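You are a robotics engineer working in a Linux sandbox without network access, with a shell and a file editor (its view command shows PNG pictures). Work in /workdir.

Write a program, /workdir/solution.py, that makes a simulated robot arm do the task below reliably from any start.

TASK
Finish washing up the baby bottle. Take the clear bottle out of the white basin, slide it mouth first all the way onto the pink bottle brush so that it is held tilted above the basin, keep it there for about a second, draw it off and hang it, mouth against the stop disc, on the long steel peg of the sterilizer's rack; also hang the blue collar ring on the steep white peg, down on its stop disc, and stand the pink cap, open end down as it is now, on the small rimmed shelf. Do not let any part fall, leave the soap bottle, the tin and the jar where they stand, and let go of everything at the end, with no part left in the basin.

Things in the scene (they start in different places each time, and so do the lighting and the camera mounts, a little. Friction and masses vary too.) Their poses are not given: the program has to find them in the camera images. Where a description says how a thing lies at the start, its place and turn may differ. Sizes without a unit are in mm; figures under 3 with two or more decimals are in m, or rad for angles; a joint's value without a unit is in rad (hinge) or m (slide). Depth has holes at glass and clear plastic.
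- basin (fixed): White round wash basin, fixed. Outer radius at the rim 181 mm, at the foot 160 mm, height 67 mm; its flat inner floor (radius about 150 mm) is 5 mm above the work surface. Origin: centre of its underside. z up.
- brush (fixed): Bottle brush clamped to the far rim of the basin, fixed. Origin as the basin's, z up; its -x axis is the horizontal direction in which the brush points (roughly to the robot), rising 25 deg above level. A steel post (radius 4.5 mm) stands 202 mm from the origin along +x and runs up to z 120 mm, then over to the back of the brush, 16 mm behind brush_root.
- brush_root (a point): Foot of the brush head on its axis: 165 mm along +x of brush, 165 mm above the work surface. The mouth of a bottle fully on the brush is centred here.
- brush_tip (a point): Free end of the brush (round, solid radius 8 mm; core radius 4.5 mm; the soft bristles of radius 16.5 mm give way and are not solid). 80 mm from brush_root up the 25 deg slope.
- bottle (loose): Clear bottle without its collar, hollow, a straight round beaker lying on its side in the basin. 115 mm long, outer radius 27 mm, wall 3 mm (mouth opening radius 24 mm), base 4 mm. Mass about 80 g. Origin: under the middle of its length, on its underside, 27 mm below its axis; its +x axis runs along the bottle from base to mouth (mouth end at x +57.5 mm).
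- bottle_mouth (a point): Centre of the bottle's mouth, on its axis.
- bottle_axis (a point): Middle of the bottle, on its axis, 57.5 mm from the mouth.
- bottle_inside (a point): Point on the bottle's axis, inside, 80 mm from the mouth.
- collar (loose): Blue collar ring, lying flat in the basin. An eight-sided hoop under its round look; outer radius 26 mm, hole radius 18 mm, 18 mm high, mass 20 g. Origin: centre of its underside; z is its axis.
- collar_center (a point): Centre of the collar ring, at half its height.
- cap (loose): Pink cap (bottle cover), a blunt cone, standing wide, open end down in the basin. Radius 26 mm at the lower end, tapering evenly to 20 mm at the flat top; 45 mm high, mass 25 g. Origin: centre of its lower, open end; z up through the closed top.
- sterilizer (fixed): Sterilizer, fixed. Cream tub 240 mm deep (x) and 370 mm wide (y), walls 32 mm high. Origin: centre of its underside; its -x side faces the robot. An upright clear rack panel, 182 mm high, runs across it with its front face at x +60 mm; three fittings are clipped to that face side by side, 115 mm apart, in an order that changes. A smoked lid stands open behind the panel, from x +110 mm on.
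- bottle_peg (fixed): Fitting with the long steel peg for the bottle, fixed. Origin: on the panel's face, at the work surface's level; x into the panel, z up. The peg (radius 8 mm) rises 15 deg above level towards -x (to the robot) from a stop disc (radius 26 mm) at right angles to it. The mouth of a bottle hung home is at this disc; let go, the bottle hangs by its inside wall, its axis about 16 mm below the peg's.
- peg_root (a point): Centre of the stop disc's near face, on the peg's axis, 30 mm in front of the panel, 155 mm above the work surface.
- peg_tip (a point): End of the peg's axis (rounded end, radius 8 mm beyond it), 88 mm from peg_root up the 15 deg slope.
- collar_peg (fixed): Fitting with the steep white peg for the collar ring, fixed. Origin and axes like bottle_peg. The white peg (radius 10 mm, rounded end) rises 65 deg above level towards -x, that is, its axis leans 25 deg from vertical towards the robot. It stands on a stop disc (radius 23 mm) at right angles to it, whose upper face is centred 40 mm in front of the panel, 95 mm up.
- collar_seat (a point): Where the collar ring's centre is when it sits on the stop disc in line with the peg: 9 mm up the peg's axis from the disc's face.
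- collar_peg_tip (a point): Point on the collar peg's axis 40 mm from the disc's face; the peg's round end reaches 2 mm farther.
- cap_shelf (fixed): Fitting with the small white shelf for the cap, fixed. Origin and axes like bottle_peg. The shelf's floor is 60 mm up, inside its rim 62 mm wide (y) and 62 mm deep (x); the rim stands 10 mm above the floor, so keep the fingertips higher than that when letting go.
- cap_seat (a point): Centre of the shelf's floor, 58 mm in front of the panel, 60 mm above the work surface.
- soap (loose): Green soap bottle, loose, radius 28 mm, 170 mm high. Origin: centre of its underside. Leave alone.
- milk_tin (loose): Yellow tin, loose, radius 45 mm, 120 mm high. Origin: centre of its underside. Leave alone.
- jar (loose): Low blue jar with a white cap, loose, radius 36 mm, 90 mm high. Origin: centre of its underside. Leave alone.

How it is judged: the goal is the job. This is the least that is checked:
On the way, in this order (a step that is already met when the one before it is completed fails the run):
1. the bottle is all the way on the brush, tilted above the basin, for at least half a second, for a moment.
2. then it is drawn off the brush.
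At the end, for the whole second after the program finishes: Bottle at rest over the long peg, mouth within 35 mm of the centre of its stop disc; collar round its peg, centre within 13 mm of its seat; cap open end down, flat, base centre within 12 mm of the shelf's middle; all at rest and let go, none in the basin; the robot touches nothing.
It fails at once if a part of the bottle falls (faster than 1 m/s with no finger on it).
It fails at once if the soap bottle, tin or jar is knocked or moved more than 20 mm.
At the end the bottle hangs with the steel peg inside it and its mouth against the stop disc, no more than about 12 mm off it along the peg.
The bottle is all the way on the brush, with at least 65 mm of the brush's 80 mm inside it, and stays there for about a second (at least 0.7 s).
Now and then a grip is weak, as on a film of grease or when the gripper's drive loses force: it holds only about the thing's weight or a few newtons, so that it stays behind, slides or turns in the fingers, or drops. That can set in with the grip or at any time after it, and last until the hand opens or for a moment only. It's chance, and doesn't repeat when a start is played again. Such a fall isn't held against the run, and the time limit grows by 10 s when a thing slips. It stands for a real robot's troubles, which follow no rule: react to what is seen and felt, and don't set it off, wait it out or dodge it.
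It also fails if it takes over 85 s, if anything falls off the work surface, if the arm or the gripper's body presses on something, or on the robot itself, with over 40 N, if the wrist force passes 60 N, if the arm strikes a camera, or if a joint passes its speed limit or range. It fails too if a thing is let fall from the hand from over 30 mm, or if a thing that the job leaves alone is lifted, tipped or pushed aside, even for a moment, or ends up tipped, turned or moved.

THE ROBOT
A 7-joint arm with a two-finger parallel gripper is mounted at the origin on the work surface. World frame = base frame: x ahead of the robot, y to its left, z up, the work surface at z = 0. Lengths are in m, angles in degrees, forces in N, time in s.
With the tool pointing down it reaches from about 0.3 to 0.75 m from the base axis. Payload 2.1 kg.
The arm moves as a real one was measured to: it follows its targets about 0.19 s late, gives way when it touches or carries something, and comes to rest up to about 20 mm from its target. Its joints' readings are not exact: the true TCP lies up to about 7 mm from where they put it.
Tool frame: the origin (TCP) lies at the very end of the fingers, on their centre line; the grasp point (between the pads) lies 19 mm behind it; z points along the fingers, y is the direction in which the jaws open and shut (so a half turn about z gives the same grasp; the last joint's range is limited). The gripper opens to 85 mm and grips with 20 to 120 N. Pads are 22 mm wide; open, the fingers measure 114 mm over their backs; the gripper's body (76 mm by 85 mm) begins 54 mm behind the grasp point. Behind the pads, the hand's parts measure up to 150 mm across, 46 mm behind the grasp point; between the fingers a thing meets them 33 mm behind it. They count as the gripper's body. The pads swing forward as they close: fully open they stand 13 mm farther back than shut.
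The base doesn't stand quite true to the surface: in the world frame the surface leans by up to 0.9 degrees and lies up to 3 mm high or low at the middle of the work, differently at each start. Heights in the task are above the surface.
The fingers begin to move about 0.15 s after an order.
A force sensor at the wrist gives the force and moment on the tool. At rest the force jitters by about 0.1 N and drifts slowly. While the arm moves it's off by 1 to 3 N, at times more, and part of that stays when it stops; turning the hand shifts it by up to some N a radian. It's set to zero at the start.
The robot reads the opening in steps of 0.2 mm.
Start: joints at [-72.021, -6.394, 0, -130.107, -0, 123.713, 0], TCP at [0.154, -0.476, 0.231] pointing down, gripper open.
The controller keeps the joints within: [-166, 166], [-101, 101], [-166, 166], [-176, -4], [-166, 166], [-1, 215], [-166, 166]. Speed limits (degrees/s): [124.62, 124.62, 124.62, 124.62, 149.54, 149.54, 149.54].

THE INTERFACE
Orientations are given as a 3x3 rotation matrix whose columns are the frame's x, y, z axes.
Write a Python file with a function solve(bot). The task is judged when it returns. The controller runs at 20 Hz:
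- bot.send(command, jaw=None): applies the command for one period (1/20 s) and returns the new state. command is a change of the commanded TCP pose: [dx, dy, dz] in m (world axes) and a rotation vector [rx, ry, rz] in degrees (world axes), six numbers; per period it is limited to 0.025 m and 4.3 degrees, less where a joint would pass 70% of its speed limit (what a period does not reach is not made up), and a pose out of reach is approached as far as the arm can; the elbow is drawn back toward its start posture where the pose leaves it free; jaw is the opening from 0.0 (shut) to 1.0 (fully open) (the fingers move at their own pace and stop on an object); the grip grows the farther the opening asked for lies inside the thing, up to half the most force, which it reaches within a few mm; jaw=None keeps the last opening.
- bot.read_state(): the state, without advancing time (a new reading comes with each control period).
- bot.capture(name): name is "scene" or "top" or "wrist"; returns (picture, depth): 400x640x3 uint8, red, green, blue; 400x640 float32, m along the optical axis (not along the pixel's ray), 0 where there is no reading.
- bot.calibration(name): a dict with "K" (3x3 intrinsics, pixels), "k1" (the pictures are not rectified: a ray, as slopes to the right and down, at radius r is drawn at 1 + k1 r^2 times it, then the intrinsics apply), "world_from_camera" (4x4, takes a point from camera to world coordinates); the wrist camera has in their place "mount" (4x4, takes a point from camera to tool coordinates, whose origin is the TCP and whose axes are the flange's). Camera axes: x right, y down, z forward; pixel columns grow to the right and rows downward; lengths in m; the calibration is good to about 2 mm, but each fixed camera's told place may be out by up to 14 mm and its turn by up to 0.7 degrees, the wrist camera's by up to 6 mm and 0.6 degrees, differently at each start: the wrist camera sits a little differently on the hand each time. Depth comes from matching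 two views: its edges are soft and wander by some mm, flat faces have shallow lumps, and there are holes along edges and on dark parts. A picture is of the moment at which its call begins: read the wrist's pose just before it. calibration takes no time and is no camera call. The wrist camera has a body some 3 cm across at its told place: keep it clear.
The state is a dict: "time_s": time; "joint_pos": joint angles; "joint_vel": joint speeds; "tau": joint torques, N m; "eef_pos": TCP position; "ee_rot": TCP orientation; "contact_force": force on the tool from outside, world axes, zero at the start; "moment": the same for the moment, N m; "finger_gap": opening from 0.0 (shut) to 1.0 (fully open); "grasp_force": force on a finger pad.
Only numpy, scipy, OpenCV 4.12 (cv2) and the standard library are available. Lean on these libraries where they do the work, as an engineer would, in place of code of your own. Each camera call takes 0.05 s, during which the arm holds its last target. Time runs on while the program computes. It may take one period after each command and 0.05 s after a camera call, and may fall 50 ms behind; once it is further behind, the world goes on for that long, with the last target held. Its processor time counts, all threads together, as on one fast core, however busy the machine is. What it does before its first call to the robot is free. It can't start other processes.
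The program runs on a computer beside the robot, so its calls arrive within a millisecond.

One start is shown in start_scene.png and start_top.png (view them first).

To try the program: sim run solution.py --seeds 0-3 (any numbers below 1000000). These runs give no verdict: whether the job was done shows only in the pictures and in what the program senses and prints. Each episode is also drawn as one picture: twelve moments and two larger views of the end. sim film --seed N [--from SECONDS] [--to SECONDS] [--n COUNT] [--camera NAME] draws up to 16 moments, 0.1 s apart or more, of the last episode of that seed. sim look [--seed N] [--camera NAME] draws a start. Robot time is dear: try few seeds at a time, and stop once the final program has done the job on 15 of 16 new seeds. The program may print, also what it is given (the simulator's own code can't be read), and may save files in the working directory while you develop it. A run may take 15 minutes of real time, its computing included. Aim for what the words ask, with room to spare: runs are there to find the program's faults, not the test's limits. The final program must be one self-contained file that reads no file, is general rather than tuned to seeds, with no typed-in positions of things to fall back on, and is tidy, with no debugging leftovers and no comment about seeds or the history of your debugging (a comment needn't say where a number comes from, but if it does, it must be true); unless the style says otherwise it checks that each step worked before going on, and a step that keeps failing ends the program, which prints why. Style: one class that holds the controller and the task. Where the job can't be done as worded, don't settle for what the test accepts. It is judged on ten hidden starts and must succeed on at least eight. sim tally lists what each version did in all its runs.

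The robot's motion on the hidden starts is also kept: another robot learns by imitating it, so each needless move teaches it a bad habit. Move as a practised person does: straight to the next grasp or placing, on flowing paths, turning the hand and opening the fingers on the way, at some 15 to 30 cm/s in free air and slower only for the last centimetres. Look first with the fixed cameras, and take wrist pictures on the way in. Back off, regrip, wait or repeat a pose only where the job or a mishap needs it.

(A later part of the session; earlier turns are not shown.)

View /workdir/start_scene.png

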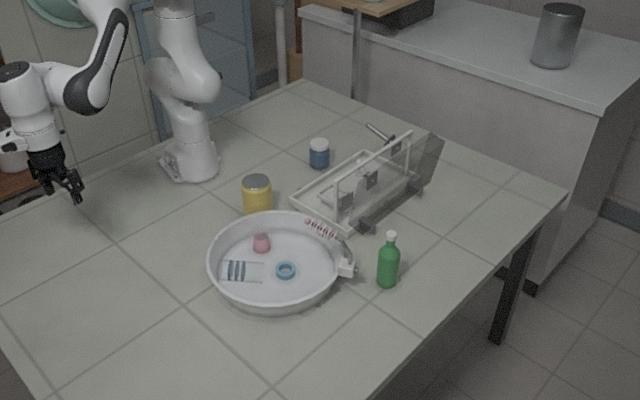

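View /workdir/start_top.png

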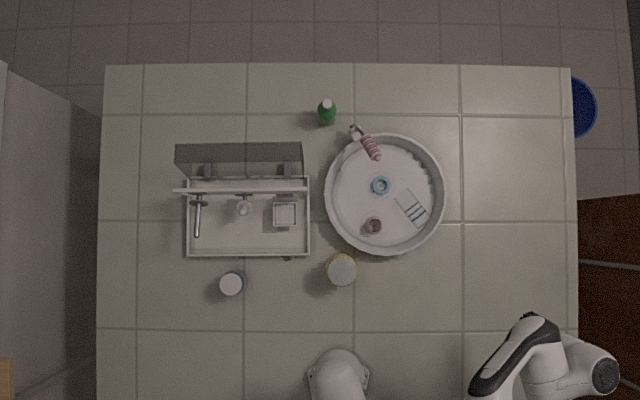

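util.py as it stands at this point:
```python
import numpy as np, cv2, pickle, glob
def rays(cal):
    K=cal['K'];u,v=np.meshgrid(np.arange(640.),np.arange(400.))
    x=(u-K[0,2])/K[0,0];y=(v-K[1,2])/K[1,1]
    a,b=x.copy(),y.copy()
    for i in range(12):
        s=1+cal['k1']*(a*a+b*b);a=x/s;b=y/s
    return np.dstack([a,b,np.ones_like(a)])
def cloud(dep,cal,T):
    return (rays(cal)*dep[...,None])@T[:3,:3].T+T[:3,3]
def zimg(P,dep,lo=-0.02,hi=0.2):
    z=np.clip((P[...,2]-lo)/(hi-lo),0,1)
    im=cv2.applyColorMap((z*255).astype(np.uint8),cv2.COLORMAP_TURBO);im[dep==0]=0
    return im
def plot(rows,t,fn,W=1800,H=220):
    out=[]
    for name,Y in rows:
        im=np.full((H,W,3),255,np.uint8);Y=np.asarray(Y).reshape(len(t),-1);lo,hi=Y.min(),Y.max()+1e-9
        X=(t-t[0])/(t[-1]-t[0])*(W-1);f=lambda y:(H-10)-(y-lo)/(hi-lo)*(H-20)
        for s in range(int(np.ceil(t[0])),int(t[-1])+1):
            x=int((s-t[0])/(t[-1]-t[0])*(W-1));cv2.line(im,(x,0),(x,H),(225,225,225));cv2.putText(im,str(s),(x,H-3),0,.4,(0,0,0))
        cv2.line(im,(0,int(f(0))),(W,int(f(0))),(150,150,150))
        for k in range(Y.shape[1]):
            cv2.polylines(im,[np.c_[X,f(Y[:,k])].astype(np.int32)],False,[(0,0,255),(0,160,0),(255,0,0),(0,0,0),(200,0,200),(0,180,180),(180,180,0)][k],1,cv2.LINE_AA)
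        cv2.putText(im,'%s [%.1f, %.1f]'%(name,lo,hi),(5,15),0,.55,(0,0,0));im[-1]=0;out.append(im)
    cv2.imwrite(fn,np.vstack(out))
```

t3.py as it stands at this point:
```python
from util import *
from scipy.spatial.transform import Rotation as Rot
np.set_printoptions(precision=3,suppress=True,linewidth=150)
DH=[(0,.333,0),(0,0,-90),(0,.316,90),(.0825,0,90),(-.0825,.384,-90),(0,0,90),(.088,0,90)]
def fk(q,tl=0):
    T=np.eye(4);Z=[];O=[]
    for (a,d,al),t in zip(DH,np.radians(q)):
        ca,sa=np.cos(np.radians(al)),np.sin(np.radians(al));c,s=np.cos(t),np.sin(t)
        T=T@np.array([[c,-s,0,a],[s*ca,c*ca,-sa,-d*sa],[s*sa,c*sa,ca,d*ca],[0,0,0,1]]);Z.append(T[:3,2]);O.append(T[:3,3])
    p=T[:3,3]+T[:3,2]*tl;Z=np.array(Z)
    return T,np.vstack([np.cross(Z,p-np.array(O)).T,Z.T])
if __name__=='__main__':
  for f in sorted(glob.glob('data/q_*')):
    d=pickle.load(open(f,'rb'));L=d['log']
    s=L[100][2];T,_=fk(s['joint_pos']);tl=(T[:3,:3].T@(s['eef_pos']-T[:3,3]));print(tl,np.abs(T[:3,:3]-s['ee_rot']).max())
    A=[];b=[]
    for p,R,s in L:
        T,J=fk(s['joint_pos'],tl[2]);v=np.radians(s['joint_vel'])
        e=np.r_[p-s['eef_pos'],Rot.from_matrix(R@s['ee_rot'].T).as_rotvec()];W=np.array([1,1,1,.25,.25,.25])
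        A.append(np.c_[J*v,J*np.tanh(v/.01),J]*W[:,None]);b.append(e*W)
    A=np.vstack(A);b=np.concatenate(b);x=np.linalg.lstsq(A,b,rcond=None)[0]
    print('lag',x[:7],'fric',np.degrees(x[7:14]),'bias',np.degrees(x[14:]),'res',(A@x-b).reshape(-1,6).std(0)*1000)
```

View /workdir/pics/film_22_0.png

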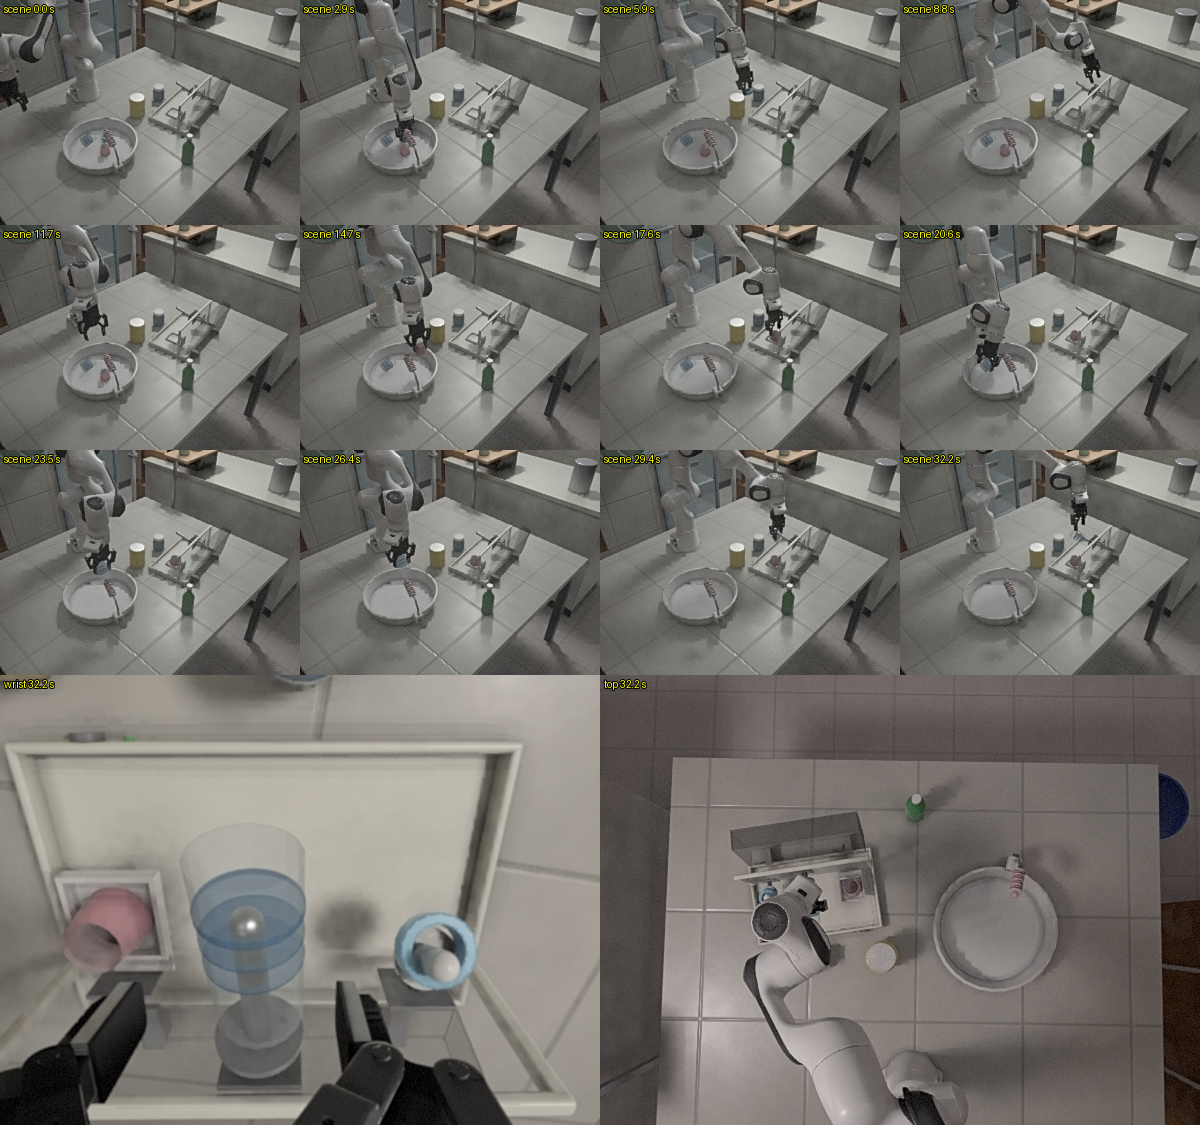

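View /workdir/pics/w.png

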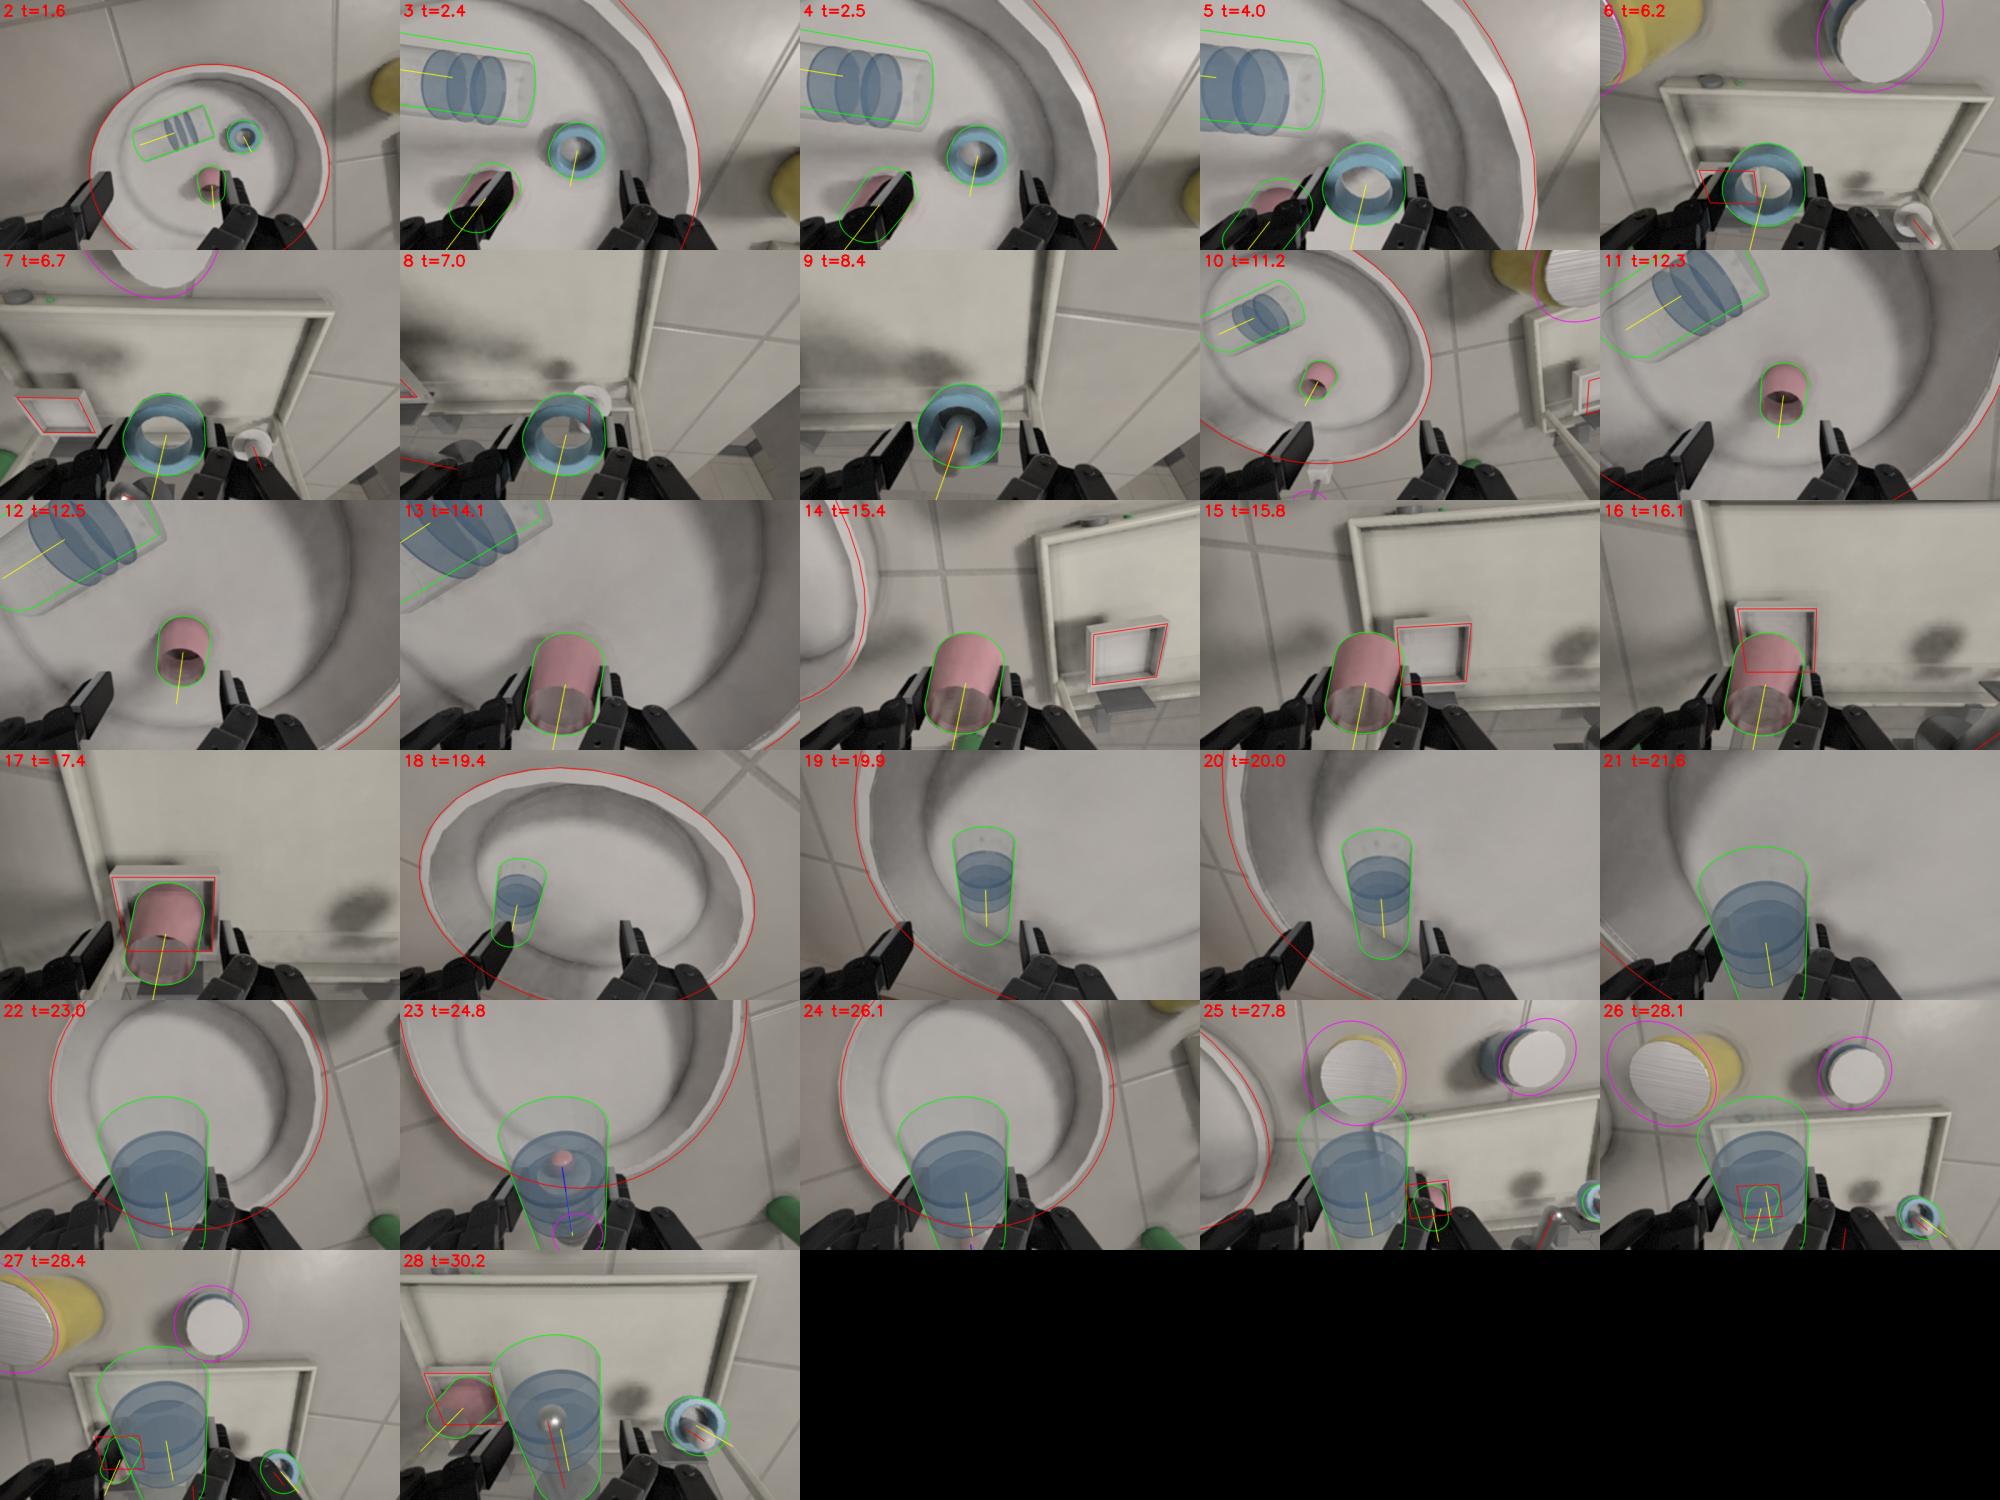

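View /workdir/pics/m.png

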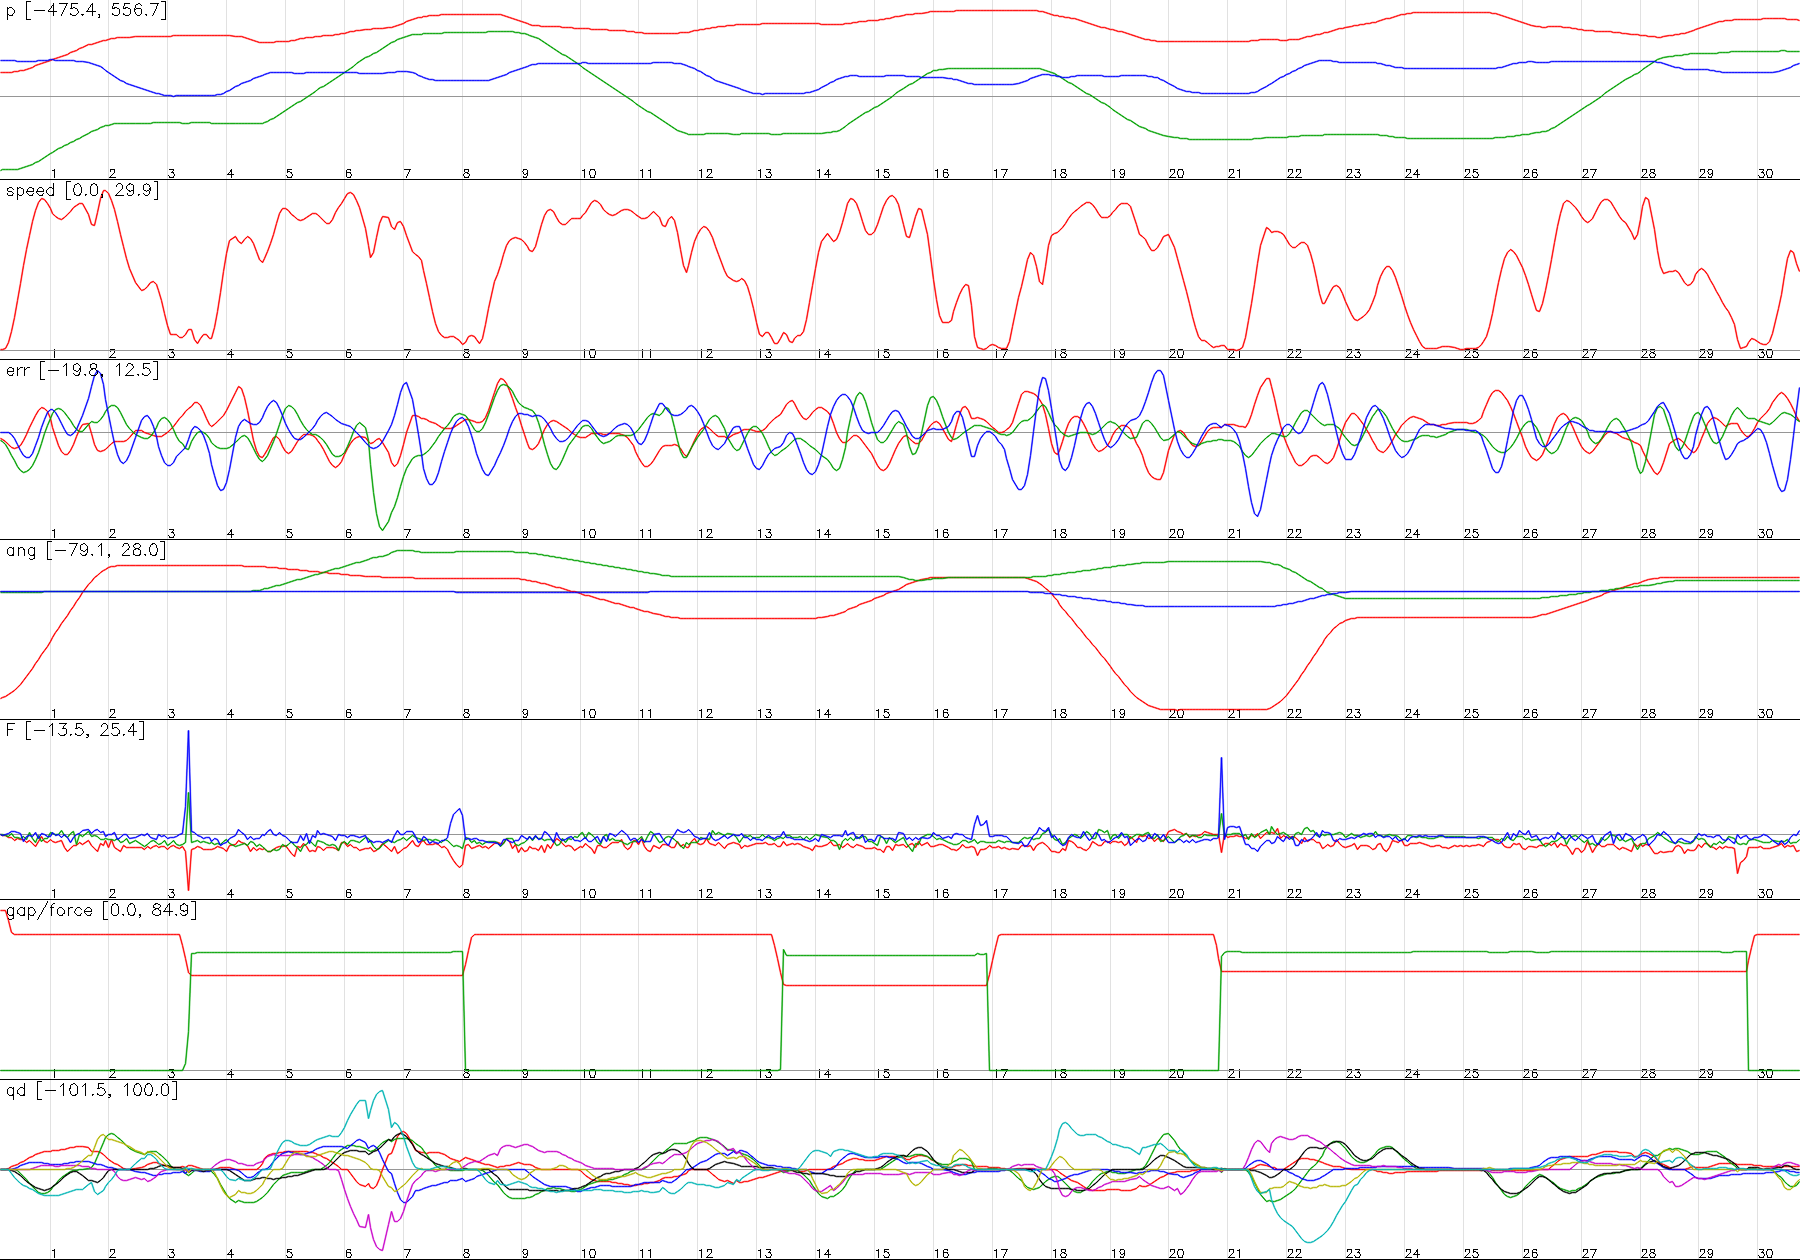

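```bash
cd /workdir; cat > t9.py <<'E'
from util import *
from scipy.optimize import least_squares
np.set_printoptions(precision=3,suppress=True,linewidth=170)
d=pickle.load(open('data/r_0.pkl','rb'))
for l in d['L'][90:150:6]+d['L'][370:400:15]: print(round(l[1]['time_s'],2),l[1]['joint_pos'].round(),l[0].round(2))
for f in ('00','01'):
  d=pickle.load(open('data/q_%s.pkl'%f,'rb'));L=d['log']
  t=np.array([l[2]['time_s'] for l in L]);p=np.array([l[2]['eef_pos'] for l in L])*1000;c=np.array([l[0] for l in L])*1000
  def sim(par,j):
    w,lag,dl,f,b=par;h=.004;tt=np.arange(0,t[-1],h)
    u=np.interp(tt-dl,np.c_[t-.05,t-.046].ravel(),np.c_[np.r_[c[0,j],c[:-1,j]],c[:,j]].ravel()).tolist();x=p[0,j];v=0;o=[]
    for ui in u:
        v=(v+h*w*w*(ui+b-x))/(1+h*w*w*lag);fr=h*w*w*f/(1+h*w*w*lag);v=0 if abs(v)<fr else v-np.sign(v)*fr;x+=h*v;o.append(x)
    return np.interp(t,tt,o)-p[:,j]
  for j in range(3):
    o=least_squares(sim,[10,.12,.06,2,.5],args=(j,),diff_step=1e-2,loss='soft_l1');print(j,o.x,o.fun.std())
k=(t>13.8)&(t<15.6)
print(np.c_[t,c[:,2],p[:,2]][k][:40].round(2))
E
python3 t9.py
```

```text
4.85 [ -26.  -23.    5. -160.    6.  139.  -44.] [ 0.36 -0.09  0.15 16.    3.98  0.  ]
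5.15 [ -20.  -25.   11. -163.   11.  141.  -34.] [ 0.37 -0.02  0.15 14.85  7.4   0.  ]
5.45 [ -13.  -26.   17. -164.   17.  147.  -25.] [ 0.39  0.06  0.15 13.7  10.82  0.  ]
5.75 [  -8.  -25.   25. -164.   19.  153.  -13.] [ 0.41  0.14  0.15 12.55 14.24  0.  ]
6.05 [  -7.  -19.   34. -160.   16.  159.    1.] [ 0.42  0.21  0.15 11.4  17.66  0.  ]
6.4 [ -12.   -9.   45. -152.   -5.  163.   28.] [ 0.44  0.3   0.15 10.24 21.64  0.  ]
6.75 [ -15.    1.   52. -142.  -37.  161.   59.] [ 0.46  0.38  0.15  9.67 25.26  0.  ]
7.05 [  -4.   12.   44. -130.  -54.  154.   75.] [ 0.5   0.41  0.14  9.44 28.04  0.  ]
7.4 [   6.   23.   34. -121.  -59.  153.   77.] [ 0.52  0.41  0.11  8.98 26.5   0.  ]
7.7 [  12.   25.   28. -118.  -60.  153.   78.] [ 0.53  0.41  0.1   8.98 26.5   0.  ]
19.5 [ -17.  -12.   -3. -156.  -35.  146.   73.] [  0.37  -0.23   0.12 -72.23  19.17  -9.18]
20.35 [ -26.   10.   -7. -148.  -54.  155.   95.] [  0.35  -0.28   0.02 -79.12  20.   -10.  ]
0 [ 3.143  0.399 -0.277  3.023 -4.01 ] 3.0073531851826636
1 [9.141 0.14  0.088 1.521 0.324] 2.479848059498723
2 [22.945  0.081  0.153  1.91  -2.19 ] 2.410390438534453
0 [ 9.095  0.148  0.037  0.621 -2.193] 4.277357147551935
1 [ 9.575  0.101  0.108  2.334 -1.852] 2.910454444658318
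2 [ 9.962  0.082  0.16   0.348 -2.403] 1.7358619050594664
[[ 13.85  81.01  80.49]
 [ 13.9   83.94  80.49]
 [ 13.95  88.59  80.49]
 [ 14.    94.81  80.49]
 [ 14.05 102.42  80.58]
 [ 14.1  111.25  81.27]
 [ 14.15 121.12  83.23]
 [ 14.2  131.85  86.86]
 [ 14.25 143.28  92.36]
 [ 14.3  155.23  99.84]
 [ 14.35 167.53 109.22]
 [ 14.4  180.   120.24]
 [ 14.45 192.47 132.52]
 [ 14.5  204.77 145.67]
 [ 14.55 216.72 159.3 ]
 [ 14.6  228.15 173.07]
 [ 14.65 238.88 186.68]
 [ 14.7  248.75 199.91]
 [ 14.75 257.58 212.54]
 [ 14.8  265.19 224.41]
 [ 14.85 271.41 235.36]
 [ 14.9  276.06 245.27]
 [ 14.95 278.99 253.98]
 [ 15.   280.   261.34]
 [ 15.05 280.   267.22]
 [ 15.1  280.   271.46]
 [ 15.15 280.   274.  ]
 [ 15.2  280.   275.02]
 [ 15.25 280.   275.03]
 [ 15.3  280.   274.84]
 [ 15.35 280.   274.7 ]
 [ 15.4  280.   274.48]
 [ 15.45 280.   274.15]
 [ 15.5  280.   273.79]
 [ 15.55 280.   273.5 ]]
```

```bash
cd /workdir; cat > t10.py <<'E'
from util import *
from t3 import fk
from scipy.spatial.transform import Rotation as Rot
from scipy.signal import savgol_filter
np.set_printoptions(precision=3,suppress=True,linewidth=170)
# which delay / stiffness structure explains the logged following error?
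for f in ('00','01','02'):
  d=pickle.load(open('data/q_%s.pkl'%f,'rb'));L=d['log']
  t=np.array([l[2]['time_s'] for l in L]);c=np.array([l[0] for l in L]);p=np.array([l[2]['eef_pos'] for l in L])
  v=np.radians([l[2]['joint_vel'] for l in L]);a=np.gradient(v,t,axis=0);Js=[fk(l[2]['joint_pos'],.28)[1] for l in L]
  er=np.array([Rot.from_matrix(l[1]@l[2]['ee_rot'].T).as_rotvec() for l in L]);E=np.c_[c-p,er];W=np.array([1,1,1,.25,.25,.25])
  for name in ('joint','hybrid'):
    A=[]
    for J,vv,aa in zip(Js,v,a):
        C=J@np.linalg.inv(np.diag([40,30,50,25,35,25,10.])+J.T@np.diag([400,400,400,15,15,15.])@J) if name=='hybrid' else J
        A.append(np.c_[J@vv,J@aa,C*vv,C*aa,C*np.tanh(vv/.01),np.eye(6)]*W[:,None])
    A=np.vstack(A);b=(E*W).ravel();x=np.linalg.lstsq(A,b,rcond=None)[0];r=(A@x-b).reshape(-1,6)
    print(name,x[:2],'fr',x[16:23],'b',x[23:26],'res',r.std(0)*1000,np.median(abs(r),0)*1000)
E
python3 t10.py
cat > t11.py <<'E'
from util import *
d=pickle.load(open('data/r_0.pkl','rb'));L=d['L']
t=np.array([l[1]['time_s'] for l in L]);c=np.array([l[0][:3] for l in L])*1000
T=np.arange(.05,30,.05);R=np.array([np.interp(T,t,c[:,k]) for k in range(3)])
def sim(r,pl,ctl):
    w,lag,dl,f,b=pl;h=.005;x=r[0];v=0;U=[r[0]]*20;Rr=[r[0]]*20;trim=0;o=[];u5=[r[0]]*60
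    kind,LAG,sp,g1,g2=ctl
    for ri in r:
        tt=-.05*np.arange(20)[::-1];mo=.025-LAG+np.linspace(-sp,sp,5)
        if kind=='pi': e=np.interp(mo,tt,Rr[-20:]).mean()-x;trim+=g1*.05*e;u=ri+trim+g2*e
        else: e=np.interp(mo,tt,U[-20:]).mean()-x;trim+=g1*(e-trim);u=ri+trim
        U.append(u);Rr.append(ri)
        for k in range(10):
            u5.append(u);ui=u5[-1-int(dl/h)]
            v=(v+h*w*w*(ui+b-x))/(1+h*w*w*lag);fr=h*w*w*f/(1+h*w*w*lag);v=0 if abs(v)<fr else v-np.sign(v)*fr;x+=h*v
        o.append(x)
    return np.array(o)
PL=[(9.5,.14,.05,3,2),(9.5,.1,.1,3,-3),(10,.08,.13,2,-2),(8,.1,.08,4,0),(12,.12,.1,3,4)]
ev=[3.1,3.3,7.9,13.15,13.3,16.6,16.8,20.65,20.8,24.4,29.7];ix=[int(e/.05) for e in ev]
for ctl in [('pi',.19,.14,4,.6),('pi',.19,.14,0,0),('pi',.2,.08,2,0),('pi',.2,.08,1.2,0),('pi',.21,.04,2,.2)]+[('dob',lg,sp,g,0) for lg in (.19,.21,.23) for sp in (.02,.1) for g in (.12,.2,.35)]:
    E=[];S=[]
    for pl in PL:
        for r in R:
            o=sim(r,pl,ctl);E.append((o-np.interp(T-.175,T,r))[ix]);S.append(np.diff(o,2).std())
    print(ctl,'rms %.2f max %.2f acc %.3f'%(np.std(E),np.abs(E).max(),np.mean(S)))
E
python3 t11.py
```

```text
joint [0.162 0.012] fr [0.004 0.006 0.003 0.007 0.01  0.019 0.021] b [0.001 0.001 0.002] res [3.577 2.542 2.847 2.109 2.378 2.496] [1.58  1.433 2.57  1.755 1.457 1.158]
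hybrid [0.18  0.012] fr [0.552 0.803 0.255 1.029 0.903 1.121 0.552] b [0.001 0.    0.002] res [2.269 2.313 2.81  2.133 2.015 2.577] [1.389 1.502 2.608 1.589 1.331 1.349]
joint [0.16  0.013] fr [0.003 0.008 0.004 0.008 0.009 0.02  0.023] b [0.001 0.001 0.003] res [3.988 3.233 2.565 1.876 2.135 2.57 ] [2.334 2.122 1.59  1.513 1.416 1.312]
hybrid [0.183 0.012] fr [0.409 1.079 0.894 1.077 0.767 1.115 0.615] b [0.001 0.001 0.003] res [2.888 2.529 2.183 2.367 2.315 2.602] [1.649 1.825 1.507 1.764 1.535 1.359]
joint [0.161 0.012] fr [0.004 0.007 0.003 0.008 0.007 0.021 0.023] b [0.001 0.    0.003] res [3.831 2.424 2.732 1.998 2.292 2.424] [1.814 1.683 2.284 1.53  1.058 1.351]
hybrid [0.178 0.013] fr [0.373 0.852 1.04  0.92  0.653 1.163 0.605] b [0.001 0.    0.003] res [2.406 2.343 2.467 2.233 2.15  2.464] [1.104 1.642 2.256 1.861 1.16  1.375]
('pi', 0.19, 0.14, 4, 0.6) rms 22.78 max 279.78 acc 1.261
('pi', 0.19, 0.14, 0, 0) rms 3.56 max 8.23 acc 0.468
('pi', 0.2, 0.08, 2, 0) rms 1.19 max 4.39 acc 0.494
('pi', 0.2, 0.08, 1.2, 0) rms 1.34 max 4.01 acc 0.482
('pi', 0.21, 0.04, 2, 0.2) rms 1.17 max 4.11 acc 0.497
('dob', 0.19, 0.02, 0.12, 0) rms 1.51 max 5.81 acc 0.492
('dob', 0.19, 0.02, 0.2, 0) rms 1.38 max 5.09 acc 0.508
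('dob', 0.19, 0.02, 0.35, 0) rms 1.54 max 5.02 acc 0.531
('dob', 0.19, 0.1, 0.12, 0) rms 1.37 max 5.12 acc 0.497
('dob', 0.19, 0.1, 0.2, 0) rms 1.32 max 4.72 acc 0.517
('dob', 0.19, 0.1, 0.35, 0) rms 1.58 max 5.27 acc 0.541
('dob', 0.21, 0.02, 0.12, 0) rms 1.21 max 4.01 acc 0.486
('dob', 0.21, 0.02, 0.2, 0) rms 1.20 max 4.41 acc 0.497
('dob', 0.21, 0.02, 0.35, 0) rms 1.38 max 5.43 acc 0.511
('dob', 0.21, 0.1, 0.12, 0) rms 1.34 max 4.09 acc 0.492
('dob', 0.21, 0.1, 0.2, 0) rms 1.39 max 4.84 acc 0.506
('dob', 0.21, 0.1, 0.35, 0) rms 1.54 max 6.24 acc 0.522
('dob', 0.23, 0.02, 0.12, 0) rms 2.14 max 6.65 acc 0.480
('dob', 0.23, 0.02, 0.2, 0) rms 1.88 max 6.74 acc 0.487
('dob', 0.23, 0.02, 0.35, 0) rms 1.68 max 7.57 acc 0.495
('dob', 0.23, 0.1, 0.12, 0) rms 2.34 max 7.23 acc 0.486
('dob', 0.23, 0.1, 0.2, 0) rms 2.11 max 7.42 acc 0.495
('dob', 0.23, 0.1, 0.35, 0) rms 1.90 max 9.01 acc 0.505
```

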